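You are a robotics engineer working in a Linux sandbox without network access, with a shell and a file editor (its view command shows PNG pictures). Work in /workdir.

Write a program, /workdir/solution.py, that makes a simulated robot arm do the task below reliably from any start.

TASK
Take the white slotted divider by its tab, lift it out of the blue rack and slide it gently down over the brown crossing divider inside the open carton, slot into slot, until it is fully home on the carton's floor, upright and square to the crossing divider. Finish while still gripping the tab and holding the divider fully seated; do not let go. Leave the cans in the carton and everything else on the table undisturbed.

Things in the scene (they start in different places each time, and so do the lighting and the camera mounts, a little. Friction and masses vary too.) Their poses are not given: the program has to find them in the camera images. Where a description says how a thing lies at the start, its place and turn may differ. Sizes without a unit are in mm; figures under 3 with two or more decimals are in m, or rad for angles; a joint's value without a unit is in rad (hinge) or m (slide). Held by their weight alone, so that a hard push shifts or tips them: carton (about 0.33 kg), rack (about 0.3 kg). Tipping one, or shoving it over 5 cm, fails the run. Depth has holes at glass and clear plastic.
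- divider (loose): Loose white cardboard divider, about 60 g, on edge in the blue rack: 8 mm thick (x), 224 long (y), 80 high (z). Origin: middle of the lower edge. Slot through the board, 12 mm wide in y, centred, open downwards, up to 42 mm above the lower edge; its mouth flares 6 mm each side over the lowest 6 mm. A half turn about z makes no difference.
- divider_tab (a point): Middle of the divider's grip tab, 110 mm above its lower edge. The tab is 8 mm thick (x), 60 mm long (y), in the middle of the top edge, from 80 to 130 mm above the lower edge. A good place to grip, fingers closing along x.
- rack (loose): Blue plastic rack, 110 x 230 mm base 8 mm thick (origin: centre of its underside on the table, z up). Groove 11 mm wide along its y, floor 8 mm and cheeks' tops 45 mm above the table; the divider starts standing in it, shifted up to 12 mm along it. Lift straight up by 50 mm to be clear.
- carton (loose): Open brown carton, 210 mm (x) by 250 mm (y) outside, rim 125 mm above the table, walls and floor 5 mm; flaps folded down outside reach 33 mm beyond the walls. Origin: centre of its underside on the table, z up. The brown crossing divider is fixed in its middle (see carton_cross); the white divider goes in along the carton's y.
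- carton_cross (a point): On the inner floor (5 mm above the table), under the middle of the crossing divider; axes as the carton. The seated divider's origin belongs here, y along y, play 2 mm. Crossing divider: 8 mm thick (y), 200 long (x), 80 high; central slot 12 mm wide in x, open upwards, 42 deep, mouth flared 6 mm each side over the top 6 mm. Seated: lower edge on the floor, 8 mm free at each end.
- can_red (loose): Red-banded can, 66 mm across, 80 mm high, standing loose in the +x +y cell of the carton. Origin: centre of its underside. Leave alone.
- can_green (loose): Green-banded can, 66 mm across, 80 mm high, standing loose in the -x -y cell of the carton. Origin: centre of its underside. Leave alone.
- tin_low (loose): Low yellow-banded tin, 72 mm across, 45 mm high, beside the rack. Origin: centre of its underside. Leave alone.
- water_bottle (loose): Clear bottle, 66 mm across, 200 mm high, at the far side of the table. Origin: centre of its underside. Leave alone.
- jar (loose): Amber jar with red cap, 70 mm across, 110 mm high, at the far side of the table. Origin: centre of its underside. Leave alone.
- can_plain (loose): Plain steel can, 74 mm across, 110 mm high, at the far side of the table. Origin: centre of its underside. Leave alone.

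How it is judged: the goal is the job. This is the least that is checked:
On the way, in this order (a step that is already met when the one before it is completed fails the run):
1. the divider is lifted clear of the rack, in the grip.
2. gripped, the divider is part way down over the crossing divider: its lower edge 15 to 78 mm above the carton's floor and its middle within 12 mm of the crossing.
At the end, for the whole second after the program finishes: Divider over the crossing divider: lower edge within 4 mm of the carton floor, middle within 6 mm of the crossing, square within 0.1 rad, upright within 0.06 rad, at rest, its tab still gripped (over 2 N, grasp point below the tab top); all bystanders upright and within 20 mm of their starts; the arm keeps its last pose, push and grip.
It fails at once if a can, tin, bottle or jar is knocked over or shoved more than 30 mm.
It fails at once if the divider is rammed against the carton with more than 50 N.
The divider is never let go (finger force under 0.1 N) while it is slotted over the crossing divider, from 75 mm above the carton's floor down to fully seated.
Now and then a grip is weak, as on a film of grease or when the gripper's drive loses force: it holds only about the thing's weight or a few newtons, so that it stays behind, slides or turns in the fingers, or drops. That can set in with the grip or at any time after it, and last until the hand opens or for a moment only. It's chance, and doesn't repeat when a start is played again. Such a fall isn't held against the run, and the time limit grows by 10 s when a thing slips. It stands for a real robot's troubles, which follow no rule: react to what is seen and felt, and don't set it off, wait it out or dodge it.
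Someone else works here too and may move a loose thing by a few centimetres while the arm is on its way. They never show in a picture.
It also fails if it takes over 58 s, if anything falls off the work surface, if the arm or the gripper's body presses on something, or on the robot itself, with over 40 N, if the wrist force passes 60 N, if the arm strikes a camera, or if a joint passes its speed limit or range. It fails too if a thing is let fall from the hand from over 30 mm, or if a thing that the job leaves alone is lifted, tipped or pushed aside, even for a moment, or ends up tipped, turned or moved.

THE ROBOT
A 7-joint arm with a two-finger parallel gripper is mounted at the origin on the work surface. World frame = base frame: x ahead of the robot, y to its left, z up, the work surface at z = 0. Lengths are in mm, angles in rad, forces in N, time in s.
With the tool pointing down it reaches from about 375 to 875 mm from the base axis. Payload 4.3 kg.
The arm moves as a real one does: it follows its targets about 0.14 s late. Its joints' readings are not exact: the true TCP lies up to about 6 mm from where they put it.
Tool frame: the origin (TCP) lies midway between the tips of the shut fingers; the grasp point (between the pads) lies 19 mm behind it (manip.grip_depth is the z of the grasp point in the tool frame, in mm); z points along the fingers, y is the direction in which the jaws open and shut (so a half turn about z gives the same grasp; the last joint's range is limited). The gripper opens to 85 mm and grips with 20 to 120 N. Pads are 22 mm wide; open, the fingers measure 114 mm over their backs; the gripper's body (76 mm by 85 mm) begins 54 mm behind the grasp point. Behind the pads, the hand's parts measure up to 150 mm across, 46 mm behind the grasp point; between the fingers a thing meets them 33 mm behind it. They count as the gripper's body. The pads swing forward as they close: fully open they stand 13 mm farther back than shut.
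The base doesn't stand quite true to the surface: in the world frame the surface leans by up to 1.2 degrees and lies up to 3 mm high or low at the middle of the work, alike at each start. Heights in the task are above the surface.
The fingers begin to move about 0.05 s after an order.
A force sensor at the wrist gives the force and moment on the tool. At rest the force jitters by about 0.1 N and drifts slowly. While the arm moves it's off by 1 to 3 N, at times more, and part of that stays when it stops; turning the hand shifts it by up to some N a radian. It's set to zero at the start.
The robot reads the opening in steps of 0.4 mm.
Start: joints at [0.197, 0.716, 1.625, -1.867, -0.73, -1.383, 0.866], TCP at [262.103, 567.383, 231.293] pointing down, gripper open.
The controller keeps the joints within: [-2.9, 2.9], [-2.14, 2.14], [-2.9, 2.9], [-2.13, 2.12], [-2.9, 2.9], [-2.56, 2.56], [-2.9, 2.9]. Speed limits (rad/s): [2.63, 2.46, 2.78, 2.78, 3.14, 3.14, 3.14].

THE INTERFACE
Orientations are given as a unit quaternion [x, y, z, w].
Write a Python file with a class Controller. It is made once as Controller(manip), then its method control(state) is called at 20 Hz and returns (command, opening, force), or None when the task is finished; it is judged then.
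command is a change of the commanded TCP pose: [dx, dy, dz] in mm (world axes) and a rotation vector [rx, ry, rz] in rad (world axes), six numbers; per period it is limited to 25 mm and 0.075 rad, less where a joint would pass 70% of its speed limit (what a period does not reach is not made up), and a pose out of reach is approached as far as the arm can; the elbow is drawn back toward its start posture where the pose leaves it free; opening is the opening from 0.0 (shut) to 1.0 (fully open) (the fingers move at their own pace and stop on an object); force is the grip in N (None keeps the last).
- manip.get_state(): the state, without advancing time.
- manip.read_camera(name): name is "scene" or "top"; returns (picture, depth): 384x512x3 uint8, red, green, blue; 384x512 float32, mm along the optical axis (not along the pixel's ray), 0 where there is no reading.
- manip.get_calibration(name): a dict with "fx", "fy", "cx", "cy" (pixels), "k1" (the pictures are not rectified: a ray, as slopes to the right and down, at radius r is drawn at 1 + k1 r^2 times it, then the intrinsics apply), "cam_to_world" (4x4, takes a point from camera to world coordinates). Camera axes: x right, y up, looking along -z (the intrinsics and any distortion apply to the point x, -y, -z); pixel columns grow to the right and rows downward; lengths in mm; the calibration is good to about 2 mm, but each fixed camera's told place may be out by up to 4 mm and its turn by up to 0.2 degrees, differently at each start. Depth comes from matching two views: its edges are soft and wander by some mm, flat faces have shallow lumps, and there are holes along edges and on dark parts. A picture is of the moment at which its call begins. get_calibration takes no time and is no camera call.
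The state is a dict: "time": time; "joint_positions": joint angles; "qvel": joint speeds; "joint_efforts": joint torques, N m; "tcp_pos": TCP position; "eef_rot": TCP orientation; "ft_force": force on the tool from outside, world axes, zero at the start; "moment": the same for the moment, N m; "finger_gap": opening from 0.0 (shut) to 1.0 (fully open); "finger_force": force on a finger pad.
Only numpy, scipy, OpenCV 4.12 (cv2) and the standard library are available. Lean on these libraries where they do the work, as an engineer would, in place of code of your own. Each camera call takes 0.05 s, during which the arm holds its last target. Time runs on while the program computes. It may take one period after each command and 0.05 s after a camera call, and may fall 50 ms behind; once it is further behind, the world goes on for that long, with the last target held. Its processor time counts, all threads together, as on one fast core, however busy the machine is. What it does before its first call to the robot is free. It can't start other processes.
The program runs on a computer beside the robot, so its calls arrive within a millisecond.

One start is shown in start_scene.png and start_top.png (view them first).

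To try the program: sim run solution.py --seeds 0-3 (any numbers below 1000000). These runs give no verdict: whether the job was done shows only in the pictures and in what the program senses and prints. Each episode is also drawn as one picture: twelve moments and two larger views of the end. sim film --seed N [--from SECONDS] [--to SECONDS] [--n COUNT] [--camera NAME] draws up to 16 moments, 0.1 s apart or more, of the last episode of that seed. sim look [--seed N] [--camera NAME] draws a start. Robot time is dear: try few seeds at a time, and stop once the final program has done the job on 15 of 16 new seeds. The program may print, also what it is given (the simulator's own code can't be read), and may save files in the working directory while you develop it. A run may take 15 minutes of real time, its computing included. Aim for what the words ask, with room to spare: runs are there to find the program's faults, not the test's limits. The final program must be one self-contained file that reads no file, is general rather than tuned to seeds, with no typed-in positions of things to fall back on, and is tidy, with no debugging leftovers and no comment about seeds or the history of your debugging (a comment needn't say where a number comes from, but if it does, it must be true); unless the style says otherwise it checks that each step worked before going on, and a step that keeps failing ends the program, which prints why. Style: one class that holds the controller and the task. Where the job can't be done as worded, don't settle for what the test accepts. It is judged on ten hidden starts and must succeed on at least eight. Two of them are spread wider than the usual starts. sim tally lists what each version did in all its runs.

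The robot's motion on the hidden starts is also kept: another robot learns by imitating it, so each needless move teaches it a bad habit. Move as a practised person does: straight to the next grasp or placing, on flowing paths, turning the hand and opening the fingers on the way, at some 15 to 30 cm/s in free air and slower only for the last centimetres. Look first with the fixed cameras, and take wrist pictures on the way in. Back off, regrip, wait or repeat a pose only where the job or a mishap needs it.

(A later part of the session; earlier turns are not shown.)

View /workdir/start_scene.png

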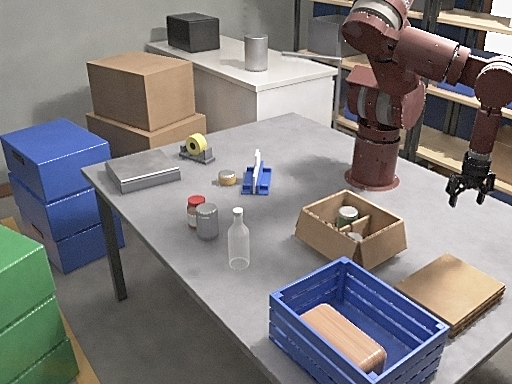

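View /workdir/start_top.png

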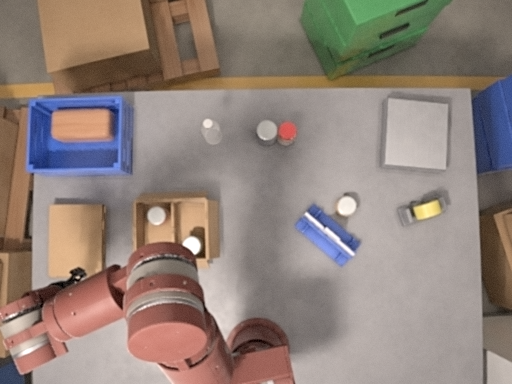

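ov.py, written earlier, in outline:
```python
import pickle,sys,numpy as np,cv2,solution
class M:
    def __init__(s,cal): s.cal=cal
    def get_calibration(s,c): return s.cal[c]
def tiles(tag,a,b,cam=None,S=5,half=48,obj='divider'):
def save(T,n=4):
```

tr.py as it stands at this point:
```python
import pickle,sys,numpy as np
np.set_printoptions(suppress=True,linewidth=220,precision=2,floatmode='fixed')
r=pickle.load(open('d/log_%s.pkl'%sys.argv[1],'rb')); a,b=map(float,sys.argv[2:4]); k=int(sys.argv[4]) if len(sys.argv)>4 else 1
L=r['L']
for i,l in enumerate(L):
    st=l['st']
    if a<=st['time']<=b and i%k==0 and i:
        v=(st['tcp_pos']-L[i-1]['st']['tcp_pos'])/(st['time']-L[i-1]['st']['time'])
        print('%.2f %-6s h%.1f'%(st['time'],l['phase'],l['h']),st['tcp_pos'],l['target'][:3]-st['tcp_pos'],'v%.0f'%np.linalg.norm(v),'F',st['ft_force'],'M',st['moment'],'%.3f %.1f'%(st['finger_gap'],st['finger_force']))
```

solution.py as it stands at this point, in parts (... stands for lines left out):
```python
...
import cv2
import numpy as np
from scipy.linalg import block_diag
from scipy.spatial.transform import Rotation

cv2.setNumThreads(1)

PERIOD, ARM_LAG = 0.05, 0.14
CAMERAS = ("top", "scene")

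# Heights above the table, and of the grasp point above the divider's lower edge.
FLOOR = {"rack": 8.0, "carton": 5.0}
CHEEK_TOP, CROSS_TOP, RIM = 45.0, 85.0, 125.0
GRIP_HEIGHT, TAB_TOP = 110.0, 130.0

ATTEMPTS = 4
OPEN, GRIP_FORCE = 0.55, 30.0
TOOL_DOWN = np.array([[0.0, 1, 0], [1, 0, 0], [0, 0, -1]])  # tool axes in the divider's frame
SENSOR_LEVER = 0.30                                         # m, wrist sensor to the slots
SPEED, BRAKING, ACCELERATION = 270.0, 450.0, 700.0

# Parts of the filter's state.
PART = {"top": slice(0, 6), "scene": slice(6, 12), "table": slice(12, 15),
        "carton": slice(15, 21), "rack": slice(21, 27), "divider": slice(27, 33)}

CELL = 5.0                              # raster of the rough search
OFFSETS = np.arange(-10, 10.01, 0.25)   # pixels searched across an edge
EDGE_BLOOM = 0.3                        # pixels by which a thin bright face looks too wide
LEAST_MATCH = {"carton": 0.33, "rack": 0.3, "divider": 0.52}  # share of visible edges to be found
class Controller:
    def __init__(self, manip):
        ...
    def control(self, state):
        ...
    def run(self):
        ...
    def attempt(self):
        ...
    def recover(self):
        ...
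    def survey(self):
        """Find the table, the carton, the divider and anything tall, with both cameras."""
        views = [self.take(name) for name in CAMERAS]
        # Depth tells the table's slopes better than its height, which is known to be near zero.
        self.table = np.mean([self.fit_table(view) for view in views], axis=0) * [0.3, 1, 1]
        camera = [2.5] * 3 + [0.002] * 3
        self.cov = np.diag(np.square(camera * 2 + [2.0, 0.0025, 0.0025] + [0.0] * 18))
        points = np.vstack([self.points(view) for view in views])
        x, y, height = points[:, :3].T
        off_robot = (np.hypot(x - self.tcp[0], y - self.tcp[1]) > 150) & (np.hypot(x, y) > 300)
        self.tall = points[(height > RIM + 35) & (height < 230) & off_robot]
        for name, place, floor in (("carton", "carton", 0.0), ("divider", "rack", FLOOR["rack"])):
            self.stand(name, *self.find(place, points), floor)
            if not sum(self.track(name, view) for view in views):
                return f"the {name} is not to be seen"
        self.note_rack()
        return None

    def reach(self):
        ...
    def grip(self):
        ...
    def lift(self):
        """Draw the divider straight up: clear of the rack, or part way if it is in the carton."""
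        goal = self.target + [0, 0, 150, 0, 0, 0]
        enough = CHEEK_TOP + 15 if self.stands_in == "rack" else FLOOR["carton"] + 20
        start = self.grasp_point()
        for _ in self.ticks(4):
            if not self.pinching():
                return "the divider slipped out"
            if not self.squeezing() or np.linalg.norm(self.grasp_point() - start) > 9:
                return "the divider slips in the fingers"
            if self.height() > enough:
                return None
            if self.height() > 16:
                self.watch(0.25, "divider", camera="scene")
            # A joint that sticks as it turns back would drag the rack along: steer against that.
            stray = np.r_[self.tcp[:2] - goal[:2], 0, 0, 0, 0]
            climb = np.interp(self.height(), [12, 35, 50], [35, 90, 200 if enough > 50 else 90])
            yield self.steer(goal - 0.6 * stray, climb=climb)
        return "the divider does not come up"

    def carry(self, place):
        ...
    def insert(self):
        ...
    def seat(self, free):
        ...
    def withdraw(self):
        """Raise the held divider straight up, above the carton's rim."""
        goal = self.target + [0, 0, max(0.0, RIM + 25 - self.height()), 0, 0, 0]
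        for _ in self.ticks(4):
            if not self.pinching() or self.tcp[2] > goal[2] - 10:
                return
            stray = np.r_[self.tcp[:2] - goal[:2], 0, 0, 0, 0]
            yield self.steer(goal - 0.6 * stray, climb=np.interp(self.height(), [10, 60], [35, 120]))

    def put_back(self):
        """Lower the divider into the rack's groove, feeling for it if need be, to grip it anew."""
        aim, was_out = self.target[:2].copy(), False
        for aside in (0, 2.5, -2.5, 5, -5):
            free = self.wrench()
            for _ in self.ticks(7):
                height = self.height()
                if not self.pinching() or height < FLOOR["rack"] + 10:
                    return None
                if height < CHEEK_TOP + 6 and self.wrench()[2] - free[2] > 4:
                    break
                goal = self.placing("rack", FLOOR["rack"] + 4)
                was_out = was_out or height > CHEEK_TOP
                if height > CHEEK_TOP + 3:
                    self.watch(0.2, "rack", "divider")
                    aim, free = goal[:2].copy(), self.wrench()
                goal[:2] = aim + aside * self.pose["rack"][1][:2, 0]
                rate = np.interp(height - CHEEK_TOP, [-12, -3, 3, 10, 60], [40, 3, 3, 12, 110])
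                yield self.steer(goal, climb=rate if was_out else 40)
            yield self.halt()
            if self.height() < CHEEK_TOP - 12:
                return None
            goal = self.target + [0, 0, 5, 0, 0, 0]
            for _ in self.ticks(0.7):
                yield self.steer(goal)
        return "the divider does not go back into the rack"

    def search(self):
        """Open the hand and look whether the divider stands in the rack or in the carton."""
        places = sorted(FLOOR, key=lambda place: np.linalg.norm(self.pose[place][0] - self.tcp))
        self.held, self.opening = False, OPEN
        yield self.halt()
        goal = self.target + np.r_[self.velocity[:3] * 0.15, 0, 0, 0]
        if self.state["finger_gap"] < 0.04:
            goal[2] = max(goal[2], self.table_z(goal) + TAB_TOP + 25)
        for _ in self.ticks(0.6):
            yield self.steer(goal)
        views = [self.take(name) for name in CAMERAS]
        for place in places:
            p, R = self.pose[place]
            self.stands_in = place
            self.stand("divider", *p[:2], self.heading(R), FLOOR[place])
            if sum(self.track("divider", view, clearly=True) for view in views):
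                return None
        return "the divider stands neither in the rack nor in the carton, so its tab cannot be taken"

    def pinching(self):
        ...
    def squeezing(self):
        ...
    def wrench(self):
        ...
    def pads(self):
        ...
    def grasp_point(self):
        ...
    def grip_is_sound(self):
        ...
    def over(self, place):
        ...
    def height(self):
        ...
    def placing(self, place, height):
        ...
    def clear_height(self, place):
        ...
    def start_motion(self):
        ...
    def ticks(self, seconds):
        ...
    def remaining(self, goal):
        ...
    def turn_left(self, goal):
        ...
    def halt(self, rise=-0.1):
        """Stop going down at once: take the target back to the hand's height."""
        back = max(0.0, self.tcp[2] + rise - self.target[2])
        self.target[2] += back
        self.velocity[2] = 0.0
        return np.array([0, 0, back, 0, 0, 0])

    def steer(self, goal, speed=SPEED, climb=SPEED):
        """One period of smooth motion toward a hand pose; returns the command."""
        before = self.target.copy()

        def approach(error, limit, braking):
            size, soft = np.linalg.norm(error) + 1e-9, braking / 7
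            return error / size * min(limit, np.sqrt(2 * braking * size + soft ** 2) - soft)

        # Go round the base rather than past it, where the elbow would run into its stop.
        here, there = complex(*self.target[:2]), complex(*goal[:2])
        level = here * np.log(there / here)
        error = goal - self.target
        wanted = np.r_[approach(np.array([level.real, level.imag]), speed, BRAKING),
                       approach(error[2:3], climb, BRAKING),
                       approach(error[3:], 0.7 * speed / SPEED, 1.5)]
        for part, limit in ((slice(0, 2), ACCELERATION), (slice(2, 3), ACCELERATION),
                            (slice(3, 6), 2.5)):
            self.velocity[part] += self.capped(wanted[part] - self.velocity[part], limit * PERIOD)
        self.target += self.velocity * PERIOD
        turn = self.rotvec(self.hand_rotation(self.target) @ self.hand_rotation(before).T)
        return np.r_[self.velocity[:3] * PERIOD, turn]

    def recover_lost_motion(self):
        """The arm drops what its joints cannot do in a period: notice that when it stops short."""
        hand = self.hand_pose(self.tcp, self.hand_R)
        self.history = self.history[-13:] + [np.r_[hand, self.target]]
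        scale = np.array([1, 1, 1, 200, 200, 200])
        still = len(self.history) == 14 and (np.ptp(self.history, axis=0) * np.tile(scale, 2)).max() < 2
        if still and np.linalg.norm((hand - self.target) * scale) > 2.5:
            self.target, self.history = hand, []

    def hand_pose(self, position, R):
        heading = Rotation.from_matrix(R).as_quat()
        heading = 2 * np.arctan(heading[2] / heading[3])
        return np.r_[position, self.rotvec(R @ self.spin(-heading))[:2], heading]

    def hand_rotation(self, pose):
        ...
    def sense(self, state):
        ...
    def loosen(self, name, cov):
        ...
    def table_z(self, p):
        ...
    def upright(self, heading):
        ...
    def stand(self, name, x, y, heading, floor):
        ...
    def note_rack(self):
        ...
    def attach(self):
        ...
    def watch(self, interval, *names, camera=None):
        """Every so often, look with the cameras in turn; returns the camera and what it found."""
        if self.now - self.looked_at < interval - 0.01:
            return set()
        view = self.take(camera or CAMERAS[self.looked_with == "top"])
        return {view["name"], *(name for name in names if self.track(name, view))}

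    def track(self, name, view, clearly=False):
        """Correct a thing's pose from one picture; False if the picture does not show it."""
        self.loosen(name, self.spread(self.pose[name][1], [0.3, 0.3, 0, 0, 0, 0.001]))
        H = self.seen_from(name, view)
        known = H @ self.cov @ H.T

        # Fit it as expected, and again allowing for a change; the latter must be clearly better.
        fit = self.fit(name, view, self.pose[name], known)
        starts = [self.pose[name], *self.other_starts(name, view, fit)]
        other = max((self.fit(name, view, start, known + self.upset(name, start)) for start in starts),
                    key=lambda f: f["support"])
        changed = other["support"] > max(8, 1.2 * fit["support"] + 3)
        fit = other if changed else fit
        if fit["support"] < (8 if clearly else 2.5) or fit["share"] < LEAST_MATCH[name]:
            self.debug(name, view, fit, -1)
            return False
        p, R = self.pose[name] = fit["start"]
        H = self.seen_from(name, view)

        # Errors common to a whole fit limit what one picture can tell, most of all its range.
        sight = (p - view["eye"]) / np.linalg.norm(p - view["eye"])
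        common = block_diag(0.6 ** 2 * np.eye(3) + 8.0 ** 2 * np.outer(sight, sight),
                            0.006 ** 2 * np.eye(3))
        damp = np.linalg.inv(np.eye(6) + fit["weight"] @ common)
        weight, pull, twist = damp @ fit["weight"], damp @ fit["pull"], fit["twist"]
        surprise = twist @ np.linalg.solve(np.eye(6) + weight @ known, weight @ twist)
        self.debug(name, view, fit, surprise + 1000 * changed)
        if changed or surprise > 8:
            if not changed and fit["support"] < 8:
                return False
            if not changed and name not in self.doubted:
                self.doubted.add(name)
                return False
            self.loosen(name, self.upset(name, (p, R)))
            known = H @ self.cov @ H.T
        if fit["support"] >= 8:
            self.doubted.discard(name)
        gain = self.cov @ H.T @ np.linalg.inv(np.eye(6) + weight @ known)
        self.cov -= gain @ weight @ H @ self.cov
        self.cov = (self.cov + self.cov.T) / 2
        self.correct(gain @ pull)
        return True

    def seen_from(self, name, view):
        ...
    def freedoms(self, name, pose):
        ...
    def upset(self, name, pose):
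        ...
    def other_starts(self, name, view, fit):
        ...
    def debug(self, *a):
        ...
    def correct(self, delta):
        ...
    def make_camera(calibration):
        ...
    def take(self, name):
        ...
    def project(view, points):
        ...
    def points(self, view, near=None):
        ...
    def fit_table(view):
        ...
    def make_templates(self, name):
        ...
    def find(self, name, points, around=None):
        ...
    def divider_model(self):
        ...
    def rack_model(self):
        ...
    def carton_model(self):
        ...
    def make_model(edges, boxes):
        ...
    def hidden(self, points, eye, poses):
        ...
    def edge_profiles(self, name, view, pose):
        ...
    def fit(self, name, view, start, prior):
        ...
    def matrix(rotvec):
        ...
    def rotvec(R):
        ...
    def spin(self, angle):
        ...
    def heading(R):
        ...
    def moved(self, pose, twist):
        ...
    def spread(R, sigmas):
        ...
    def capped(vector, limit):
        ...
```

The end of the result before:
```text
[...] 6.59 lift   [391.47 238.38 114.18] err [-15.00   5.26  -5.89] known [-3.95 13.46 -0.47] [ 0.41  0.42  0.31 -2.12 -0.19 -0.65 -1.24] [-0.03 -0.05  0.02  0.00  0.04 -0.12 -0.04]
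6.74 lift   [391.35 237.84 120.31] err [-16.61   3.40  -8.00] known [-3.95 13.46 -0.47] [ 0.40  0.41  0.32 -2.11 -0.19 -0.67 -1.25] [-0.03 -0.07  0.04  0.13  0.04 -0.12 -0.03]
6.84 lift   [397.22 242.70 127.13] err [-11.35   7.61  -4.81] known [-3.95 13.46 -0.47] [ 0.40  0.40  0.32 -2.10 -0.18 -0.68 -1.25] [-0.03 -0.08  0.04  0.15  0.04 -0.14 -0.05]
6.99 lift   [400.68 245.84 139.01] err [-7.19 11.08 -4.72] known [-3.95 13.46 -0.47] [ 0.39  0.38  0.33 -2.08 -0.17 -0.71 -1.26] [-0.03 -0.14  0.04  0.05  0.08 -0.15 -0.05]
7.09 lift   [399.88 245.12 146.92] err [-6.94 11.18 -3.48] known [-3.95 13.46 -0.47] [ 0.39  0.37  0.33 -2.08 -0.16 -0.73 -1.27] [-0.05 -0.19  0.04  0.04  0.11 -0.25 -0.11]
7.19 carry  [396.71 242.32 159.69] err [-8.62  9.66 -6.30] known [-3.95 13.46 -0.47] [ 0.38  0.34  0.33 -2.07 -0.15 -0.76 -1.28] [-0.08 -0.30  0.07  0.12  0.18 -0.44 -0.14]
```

```bash
cd /workdir; cat > rackmove.py <<'E'
import pickle,sys,glob,numpy as np,solution,os
from ov import M
np.set_printoptions(suppress=True,precision=1)
def rackmove(f):
    r=pickle.load(open(f,'rb')); c=solution.Controller(M(r['cal'])); c.sense(r['L'][0]['st']); out=[]
    p,R=r['T'][3]['pose']['divider']; v=c.camera['scene']
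    late=[F for F in r['F'] if F['name']=='scene' and F['phase'] in('insert',) and F['im'] is not None]
    if not late: return
    lf=[l for l in r['L'] if l['phase']=='lift' and l['h']<45]
    c.pose={'carton':r['T'][3]['pose']['carton']}
    for F in (r['F'][1],late[0]):
        v.update(name='scene',eye=r['T'][3]['eye'],R=r['T'][3]['R'],tones=solution.cv2.transform(F['im'].astype(np.float32),np.array([[0.3,0.55,0.15],[1.,0,-1]])),nearest=np.full((384,512),1e4))
        st=(p-[0,0,8],R); pr=c.spread(R,[15,15,.01,1e-4,1e-4,.05])
        for k in range(2): fit=c.fit('rack',v,st,pr); st=c.moved(st,fit['twist'])
        out.append(st[0])
    print(f,'rack moved',((out[1]-out[0])@R)[:2],'share %.2f'%fit['share'],'stray %.1f'%max(np.linalg.norm(l['st']['tcp_pos'][:2]-lf[0]['st']['tcp_pos'][:2]) for l in lf[:40]))
for f in sorted(glob.glob('d/log_*.pkl'),key=os.path.getmtime)[-int(sys.argv[1]):]: rackmove(f)
E
python3 rackmove.py 20
```

```text
d/log_4557_143.pkl rack moved [-0.1 -0.4] share 0.78 stray 7.0
d/log_4477_249.pkl rack moved [-5.7 -0.2] share 0.71 stray 6.8
d/log_4328_153.pkl rack moved [-3.5 -0.9] share 0.55 stray 2.5
d/log_4424_25.pkl rack moved [-2.7  1.1] share 0.74 stray 6.8
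d/log_4300_235.pkl rack moved [-3.5 22.1] share 0.48 stray 2.9
d/log_4416_27.pkl rack moved [-2.1  0.8] share 0.85 stray 3.7
d/log_4334_281.pkl rack moved [-4.8 -0. ] share 0.82 stray 2.7
d/log_4697_292.pkl rack moved [-0.5 -0.4] share 0.82 stray 3.5
d/log_4684_232.pkl rack moved [-1.2  1. ] share 0.73 stray 3.4
d/log_4637_52.pkl rack moved [ 1.4 -0.4] share 0.69 stray 3.5
d/log_4408_164.pkl rack moved [ 1.6 -2.4] share 0.63 stray 4.1
d/log_4398_228.pkl rack moved [-4.   4.7] share 0.88 stray 7.2
d/log_4523_82.pkl rack moved [-1.6 -0. ] share 0.77 stray 7.8
d/log_4631_168.pkl rack moved [-0.4 -0.3] share 0.68 stray 380.4
d/log_4661_182.pkl rack moved [-4.3  5.5] share 0.64 stray 8.8
```

```bash
cd /workdir; python3 - <<'E'
s=open('solution.py').read()
def sub(a,b,new):
    global s
    i=s.index(a); j=s.index(b,i); s=s[:i]+new+s[j:]
def rep(a,b,n=1):
    global s
    assert s.count(a)==n,a; s=s.replace(a,b)
sub("            # A joint that sticks",'''        return "the divider does not come up"''','''            fastest = 200 if self.stands_in == "rack" else 90
            yield self.rise(goal, np.interp(self.height(), [12, 35, 50], [35, 90, fastest]))
''')
sub("            stray = np.r_","    def put_back",'''            yield self.rise(goal, np.interp(self.height(), [10, 60], [35, 120]))

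''')
rep('''    def steer(self''','''    def rise(self, goal, climb):
        """Go straight up, easing off while a joint that sticks as it turns back draws the hand aside."""
        ease = np.interp(self.remaining(goal)[1], [2.5, 5], [1, 0.15]) if self.height() < CHEEK_TOP else 1
        return self.steer(goal, climb=climb * ease)

    def steer(self''')
sub("        # Go round the base","        error = goal - self.target",'''        # Go round the base rather than past it, and only slowly inward with the elbow at its stop.
        here, there = complex(*self.target[:2]), complex(*goal[:2])
        way = np.log(there / here)
        level = here * way
        if way.real < 0 and self.state["joint_positions"][3] < ELBOW_BENT:
            speed = min(speed, 75 * abs(way) / -way.real)
''')
rep("SPEED, BRAKING,","ELBOW_BENT = -2.0\nSPEED, BRAKING,")
sub('''        """The arm drops what''',"    def hand_pose",'''        """The arm drops what its joints cannot do in a period: that shows as a steady offset."""
        self.history = self.history[-8:] + [(self.hand_pose(self.tcp, self.hand_R), self.target.copy())]
        if len(self.history) < 9:
            return
        hands, targets = np.swapaxes(self.history, 0, 1)
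        offsets = hands[LAG_PERIODS:] - targets[:-LAG_PERIODS]
        in_mm = offsets * [1, 1, 1, 200, 200, 200]
        slack = 2.7 + 0.15 * np.linalg.norm(self.velocity[:3])
        if np.ptp(in_mm, axis=0).max() < 0.4 * slack < 0.4 * np.linalg.norm(in_mm[-1]):
            self.target += offsets[-1]
            self.history = []

''')
rep("PERIOD, ARM_LAG = 0.05, 0.14","PERIOD, LAG_PERIODS = 0.05, 3")
sub('''        views = [self.take(name) for name in CAMERAS]
        for place in places''','''            p, R = self.pose[place]''','''        view = self.take("scene")  # from above, an empty rack looks much like a full one
        for place in places:
''')
rep('''sum(self.track("divider", view, clearly=True) for view in views)''','''self.track("divider", view)''')
rep(", clearly=False","")
rep("(8 if clearly else 2.5)","2.5")
open('solution.py','w').write(s)
E
sim run dev.py --seeds 16-19 | grep -v "drawn\|printed" | sed 's/peaks.*limit)://'; python3 rackmove.py 4
```

```text
seed 16: ran (18.63 s, 0.33 s of it while the program computed)
   {'wrist_N': 6.91, 'joint_speed': 0.49}
    reach 0.10-4.28  rel [-213.7  475.2    7.9] mrad [ -3.2  10.1 621.8] inhand [ -3.6  -0.3 -93. ] ff0
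    carry 7.13-10.58  rel [ -2.9   1.9 143.1] mrad [-0.5  7.2  0.8] inhand [ -4.    3.9 -93.5] ff29
    seat 16.53-17.28  rel [-2.  -1.6  3.1] mrad [0.2 3.5 0.4] inhand [ -3.9   4.  -94. ] ff30
    The divider is seated and held.
    rub max 0.1 N, at heights [] end Fz 5.7
    lift stray 8.4
    log 4441_373
seed 17: ran (19.17 s, 0.38 s of it while the program computed)
   {'wrist_N': 13.85, 'joint_speed': 0.32}
    reach 0.11-6.07  rel [ -84.2 -512.3    8.1] mrad [  -0.3   -1.8 -120.4] inhand [ -1.6  -0.1 -93.7] ff0
    carry 7.92-11.47  rel [  0.4  -2.4 142.9] mrad [-0.9 -1.5  0.9] inhand [ -0.9  -5.1 -93.8] ff29
    seat 17.02-17.77  rel [0.4 1.3 4.7] mrad [ 1.3 -1.5 -0.4] inhand [ -1.4  -4.7 -93.1] ff30
    The divider is seated and held.
    rub max 0.1 N, at heights [] end Fz 3.3
    lift stray 5.2
    log 4708_36
seed 18: ran (16.93 s, 0.33 s of it while the program computed)
   {'wrist_N': 3.65, 'joint_speed': 0.24}
    reach 0.11-3.78  rel [-113.2  603.7    8.2] mrad [  0.7  -1.7 149.4] inhand [  0.1  -0.5 -94.1] ff0
    carry 5.58-9.63  rel [  0.8   3.  142.1] mrad [ 3.7 -1.4 -0.7] inhand [ -2.7   3.4 -91.8] ff29
    seat 14.88-15.58  rel [-0.3 -0.   5.3] mrad [ 0.7 -2.2  0.1] inhand [ -4.5   5.2 -92.1] ff29
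    The divider is seated and held.
    rub max 0.1 N, at heights [] end Fz -1.0
    lift stray 3.3
    log 4518_318
seed 19: ran (17.06 s, 0.31 s of it while the program computed)
   {'wrist_N': 3.26, 'joint_speed': 0.3}
    reach 0.10-3.91  rel [-89.6 574.    7.9] mrad [  0.9  -3.2 323.4] inhand [  0.2  -0.5 -94.1] ff0
    carry 5.66-9.51  rel [  1.1   3.  144.1] mrad [ 2.5  1.6 -0.8] inhand [ -1.7   4.2 -95.2] ff33
    seat 15.01-15.71  rel [-0.2 -1.9  4.2] mrad [ 0.1 -1.7 -1.5] inhand [ -3.7   5.2 -95.8] ff33
    The divider is seated and held.
    rub max 0.1 N, at heights [] end Fz -0.6
    lift stray 3.9
    weak 1 [(6.56, 15.4)] (6.56, 15.4)
    log 4643_235
4 run
d/log_4708_36.pkl rack moved [-5.6  1.4] share 0.80 stray 5.2
d/log_4441_373.pkl rack moved [-8.2  0.1] share 0.71 stray 8.4
d/log_4518_318.pkl rack moved [-3.7 12.7] share 0.56 stray 3.3
d/log_4643_235.pkl rack moved [-2.5  0.5] share 0.66 stray 3.9
```

```bash
cd /workdir; python3 tr.py 4518_318 14.4 15.6 1;python3 tr.py 4643_235 14.6 15.8 1; python3 - <<'E'
import pickle,numpy as np,cv2,solution
from ov import M
T=[]
for tag in('4518_318','4300_235','4441_373'):
    r=pickle.load(open('d/log_%s.pkl'%tag,'rb')); c=solution.Controller(M(r['cal'])); p=r['T'][3]['pose']['divider'][0]
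    u=c.project(c.camera['top'],p).round()-50
    fr=[r['F'][0],[F for F in r['F'] if F['name']=='top' and F['phase']=='seat' and F['im'] is not None][0]]
    a,b=[cv2.warpAffine(F['im'],np.array([[4,0,-u[0]*4],[0,4,-u[1]*4]]),(400,400),flags=cv2.INTER_CUBIC) for F in fr]
    T.append(np.hstack([a,b,np.clip(128+a.astype(int)-b,0,255).astype(np.uint8)])[...,::-1])
cv2.imwrite('z.png',np.vstack(T))
E
```

View /workdir/z.png

```text
14.43 insert h6.2 [ 475.31 -323.53   95.36] [-0.47  0.04 -1.07] v2 F [-0.04 -0.28 -0.26] M [-0.02 -0.00 -0.00] 0.088 29.2
14.48 insert h6.0 [ 475.31 -323.54   95.25] [-0.47  0.05 -1.08] v2 F [ 0.11 -0.39 -0.33] M [-0.01  0.00  0.02] 0.088 29.2
14.53 insert h5.9 [ 475.32 -323.55   95.11] [-0.48  0.06 -1.07] v3 F [ 0.09 -0.39 -0.33] M [-0.02 -0.01  0.01] 0.088 29.2
14.58 insert h5.8 [ 475.31 -323.54   94.99] [-0.47  0.05 -1.07] v3 F [ 0.12 -0.20 -0.34] M [-0.01 -0.00  0.01] 0.088 29.2
14.63 insert h5.7 [ 475.31 -323.54   94.87] [-0.48  0.05 -1.08] v2 F [-0.14  0.00 -0.28] M [-0.01 -0.01  0.02] 0.088 29.2
14.68 insert h5.6 [ 475.32 -323.54   94.76] [-0.48  0.05 -1.09] v2 F [ 0.06 -0.19 -0.52] M [-0.02 -0.00  0.01] 0.088 29.2
14.73 insert h5.4 [ 475.30 -323.57   94.61] [-0.46  0.08 -1.07] v3 F [-0.10 -0.41 -0.67] M [-0.01 -0.01  0.00] 0.088 29.2
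14.78 insert h5.3 [ 475.32 -323.55   94.50] [-0.48  0.06 -1.09] v2 F [-0.09 -0.29 -0.44] M [-0.01 -0.00  0.00] 0.088 29.2
14.83 insert h5.2 [ 475.33 -323.55   94.38] [-0.49  0.06 -1.09] v2 F [0.04 0.22 0.56] M [0.03 0.00 0.00] 0.088 29.3
14.88 seat   h5.1 [ 475.36 -323.55   94.26] [-0.52  0.06 -0.10] v2 F [0.27 1.20 1.99] M [ 0.12  0.01 -0.01] 0.088 29.6
14.93 seat   h5.0 [ 475.44 -323.46   94.17] [-0.60 -0.03 -0.00] v3 F [0.23 1.82 3.17] M [ 0.16  0.04 -0.03] 0.088 29.8
14.98 seat   h5.0 [ 475.46 -323.45   94.18] [-0.62 -0.04 -0.02] v1 F [0.13 1.59 3.01] M [ 0.16  0.09 -0.05] 0.088 29.7
15.03 seat   h5.1 [ 475.43 -323.61   94.32] [-0.59  0.12 -0.18] v4 F [-0.56 -0.05  0.31] M [-0.02  0.11 -0.04] 0.088 29.4
15.08 seat   h5.3 [ 475.47 -323.67   94.47] [-0.63  0.19 -0.38] v3 F [ 0.02 -0.33 -0.24] M [-0.02  0.00 -0.00] 0.088 29.2
15.13 seat   h5.4 [ 475.48 -323.82   94.62] [-0.64  0.33 -0.58] v4 F [-0.02 -0.17 -0.25] M [-0.01 -0.00  0.00] 0.088 29.2
15.18 seat   h5.5 [ 475.48 -323.83   94.68] [-0.64  0.34 -0.72] v1 F [ 0.07 -0.24 -0.42] M [-0.01 -0.01 -0.01] 0.088 29.2
15.23 seat   h5.5 [ 475.48 -323.89   94.71] [-0.64  0.40 -0.81] v1 F [-0.19 -0.18 -0.39] M [-0.02  0.00 -0.00] 0.088 29.2
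15.28 seat   h5.5 [ 475.48 -323.89   94.73] [-0.64  0.40 -0.90] v0 F [ 0.05 -0.19 -0.36] M [-0.01 -0.00  0.00] 0.088 29.2
15.33 seat   h5.5 [ 475.48 -323.87   94.72] [-0.64  0.38 -0.98] v0 F [-0.20 -0.23 -0.28] M [-0.01  0.00  0.01] 0.088 29.2
15.38 seat   h5.5 [ 475.48 -323.91   94.72] [-0.64  0.42 -1.05] v1 F [-0.08 -0.36 -0.43] M [-0.01 -0.00  0.00] 0.088 29.2
15.43 seat   h5.5 [ 475.44 -323.90   94.70] [-0.60  0.41 -1.11] v1 F [-0.01 -0.02 -0.21] M [-0.00 -0.01  0.00] 0.088 29.2
15.48 seat   h5.4 [ 475.24 -324.05   94.60] [-0.40  0.56 -1.09] v5 F [-0.27 -0.05 -0.16] M [-0.02 -0.00  0.01] 0.088 29.2
15.53 seat   h5.3 [ 475.10 -324.16   94.44] [-0.26  0.67 -0.93] v5 F [-0.13 -0.22 -0.34] M [-0.02  0.00  0.01] 0.088 29.2
14.61 insert h5.6 [ 485.10 -312.95   98.99] [-0.57  0.14 -1.13] v3 F [ 0.04  0.24 -0.75] M [-0.01  0.00  0.00] 0.088 33.4
14.66 insert h5.5 [ 485.16 -312.94   98.88] [-0.63  0.13 -1.15] v2 F [-0.18  0.09 -0.77] M [-0.00  0.01  0.00] 0.088 33.4
14.71 insert h5.3 [ 485.13 -312.95   98.76] [-0.60  0.15 -1.15] v3 F [-0.15  0.06 -0.91] M [-0.01  0.01 -0.01] 0.088 33.4
14.76 insert h5.2 [ 485.13 -312.96   98.64] [-0.61  0.16 -1.16] v2 F [-0.27  0.01 -0.75] M [-0.01  0.00  0.00] 0.088 33.4
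14.81 insert h5.1 [ 485.13 -312.97   98.51] [-0.60  0.16 -1.15] v3 F [-0.18  0.14 -0.63] M [-0.01  0.00  0.00] 0.088 33.4
14.86 insert h5.0 [ 485.14 -312.97   98.40] [-0.62  0.17 -1.16] v2 F [-0.21  0.03 -0.79] M [-0.01  0.00  0.00] 0.088 33.4
14.91 insert h4.8 [ 485.16 -312.94   98.26] [-0.63  0.14 -1.15] v3 F [-0.08  0.07 -0.76] M [-0.01  0.00 -0.01] 0.088 33.4
14.96 insert h4.7 [ 485.17 -312.93   98.13] [-0.65  0.12 -1.15] v2 F [-0.03  0.70 -0.03] M [ 0.06 -0.00 -0.00] 0.088 33.5
15.01 seat   h4.6 [ 485.16 -312.92   98.00] [-0.63  0.11 -0.10] v3 F [0.24 1.85 1.77] M [ 0.21 -0.01 -0.01] 0.088 33.8
15.06 seat   h4.5 [ 485.26 -312.81   97.93] [-0.74 -0.00 -0.03] v3 F [0.23 2.14 2.69] M [ 0.20  0.04 -0.04] 0.088 33.9
15.11 seat   h4.5 [ 485.28 -312.82   97.93] [-0.75  0.01 -0.03] v0 F [0.13 2.00 2.40] M [ 0.20  0.08 -0.04] 0.088 33.9
15.16 seat   h4.7 [ 485.30 -312.94   98.09] [-0.78  0.14 -0.22] v4 F [-0.23  0.45 -0.40] M [-0.01  0.10 -0.03] 0.088 33.5
15.21 seat   h4.8 [ 485.30 -313.08   98.26] [-0.78  0.28 -0.43] v4 F [-0.31  0.26 -0.92] M [ 0.00  0.01 -0.00] 0.088 33.4
15.26 seat   h5.0 [ 485.31 -313.15   98.39] [-0.79  0.34 -0.62] v3 F [-0.06  0.16 -0.78] M [-0.00  0.00 -0.00] 0.088 33.4
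15.31 seat   h5.1 [ 485.30 -313.25   98.49] [-0.77  0.44 -0.78] v3 F [ 0.12  0.02 -0.66] M [-0.01  0.01 -0.00] 0.088 33.4
15.36 seat   h5.1 [ 485.33 -313.26   98.52] [-0.81  0.46 -0.89] v1 F [ 0.04  0.00 -0.84] M [-0.00  0.00  0.00] 0.088 33.4
15.41 seat   h5.1 [ 485.32 -313.28   98.54] [-0.79  0.47 -0.98] v1 F [ 0.04  0.15 -0.86] M [-0.01  0.00  0.00] 0.088 33.4
15.46 seat   h5.1 [ 485.29 -313.26   98.52] [-0.77  0.46 -1.04] v1 F [-0.04  0.06 -0.92] M [-0.00  0.01  0.00] 0.088 33.4
15.51 seat   h5.1 [ 485.32 -313.28   98.55] [-0.80  0.47 -1.14] v1 F [ 0.18  0.07 -0.82] M [-0.00  0.02  0.01] 0.088 33.4
15.56 seat   h5.1 [ 485.32 -313.26   98.53] [-0.79  0.46 -1.20] v1 F [ 0.15  0.25 -0.76] M [-0.00  0.01  0.01] 0.088 33.4
15.61 seat   h5.0 [ 485.16 -313.37   98.44] [-0.64  0.56 -1.19] v4 F [ 0.31  0.16 -0.71] M [-0.01  0.01 -0.00] 0.088 33.4
15.66 seat   h4.2 [ 484.92 -313.58   98.34] [-0.39  0.78 -1.09] v7 F [-0.05  0.23 -0.56] M [-0.01 -0.00 -0.00] 0.088 33.4
```

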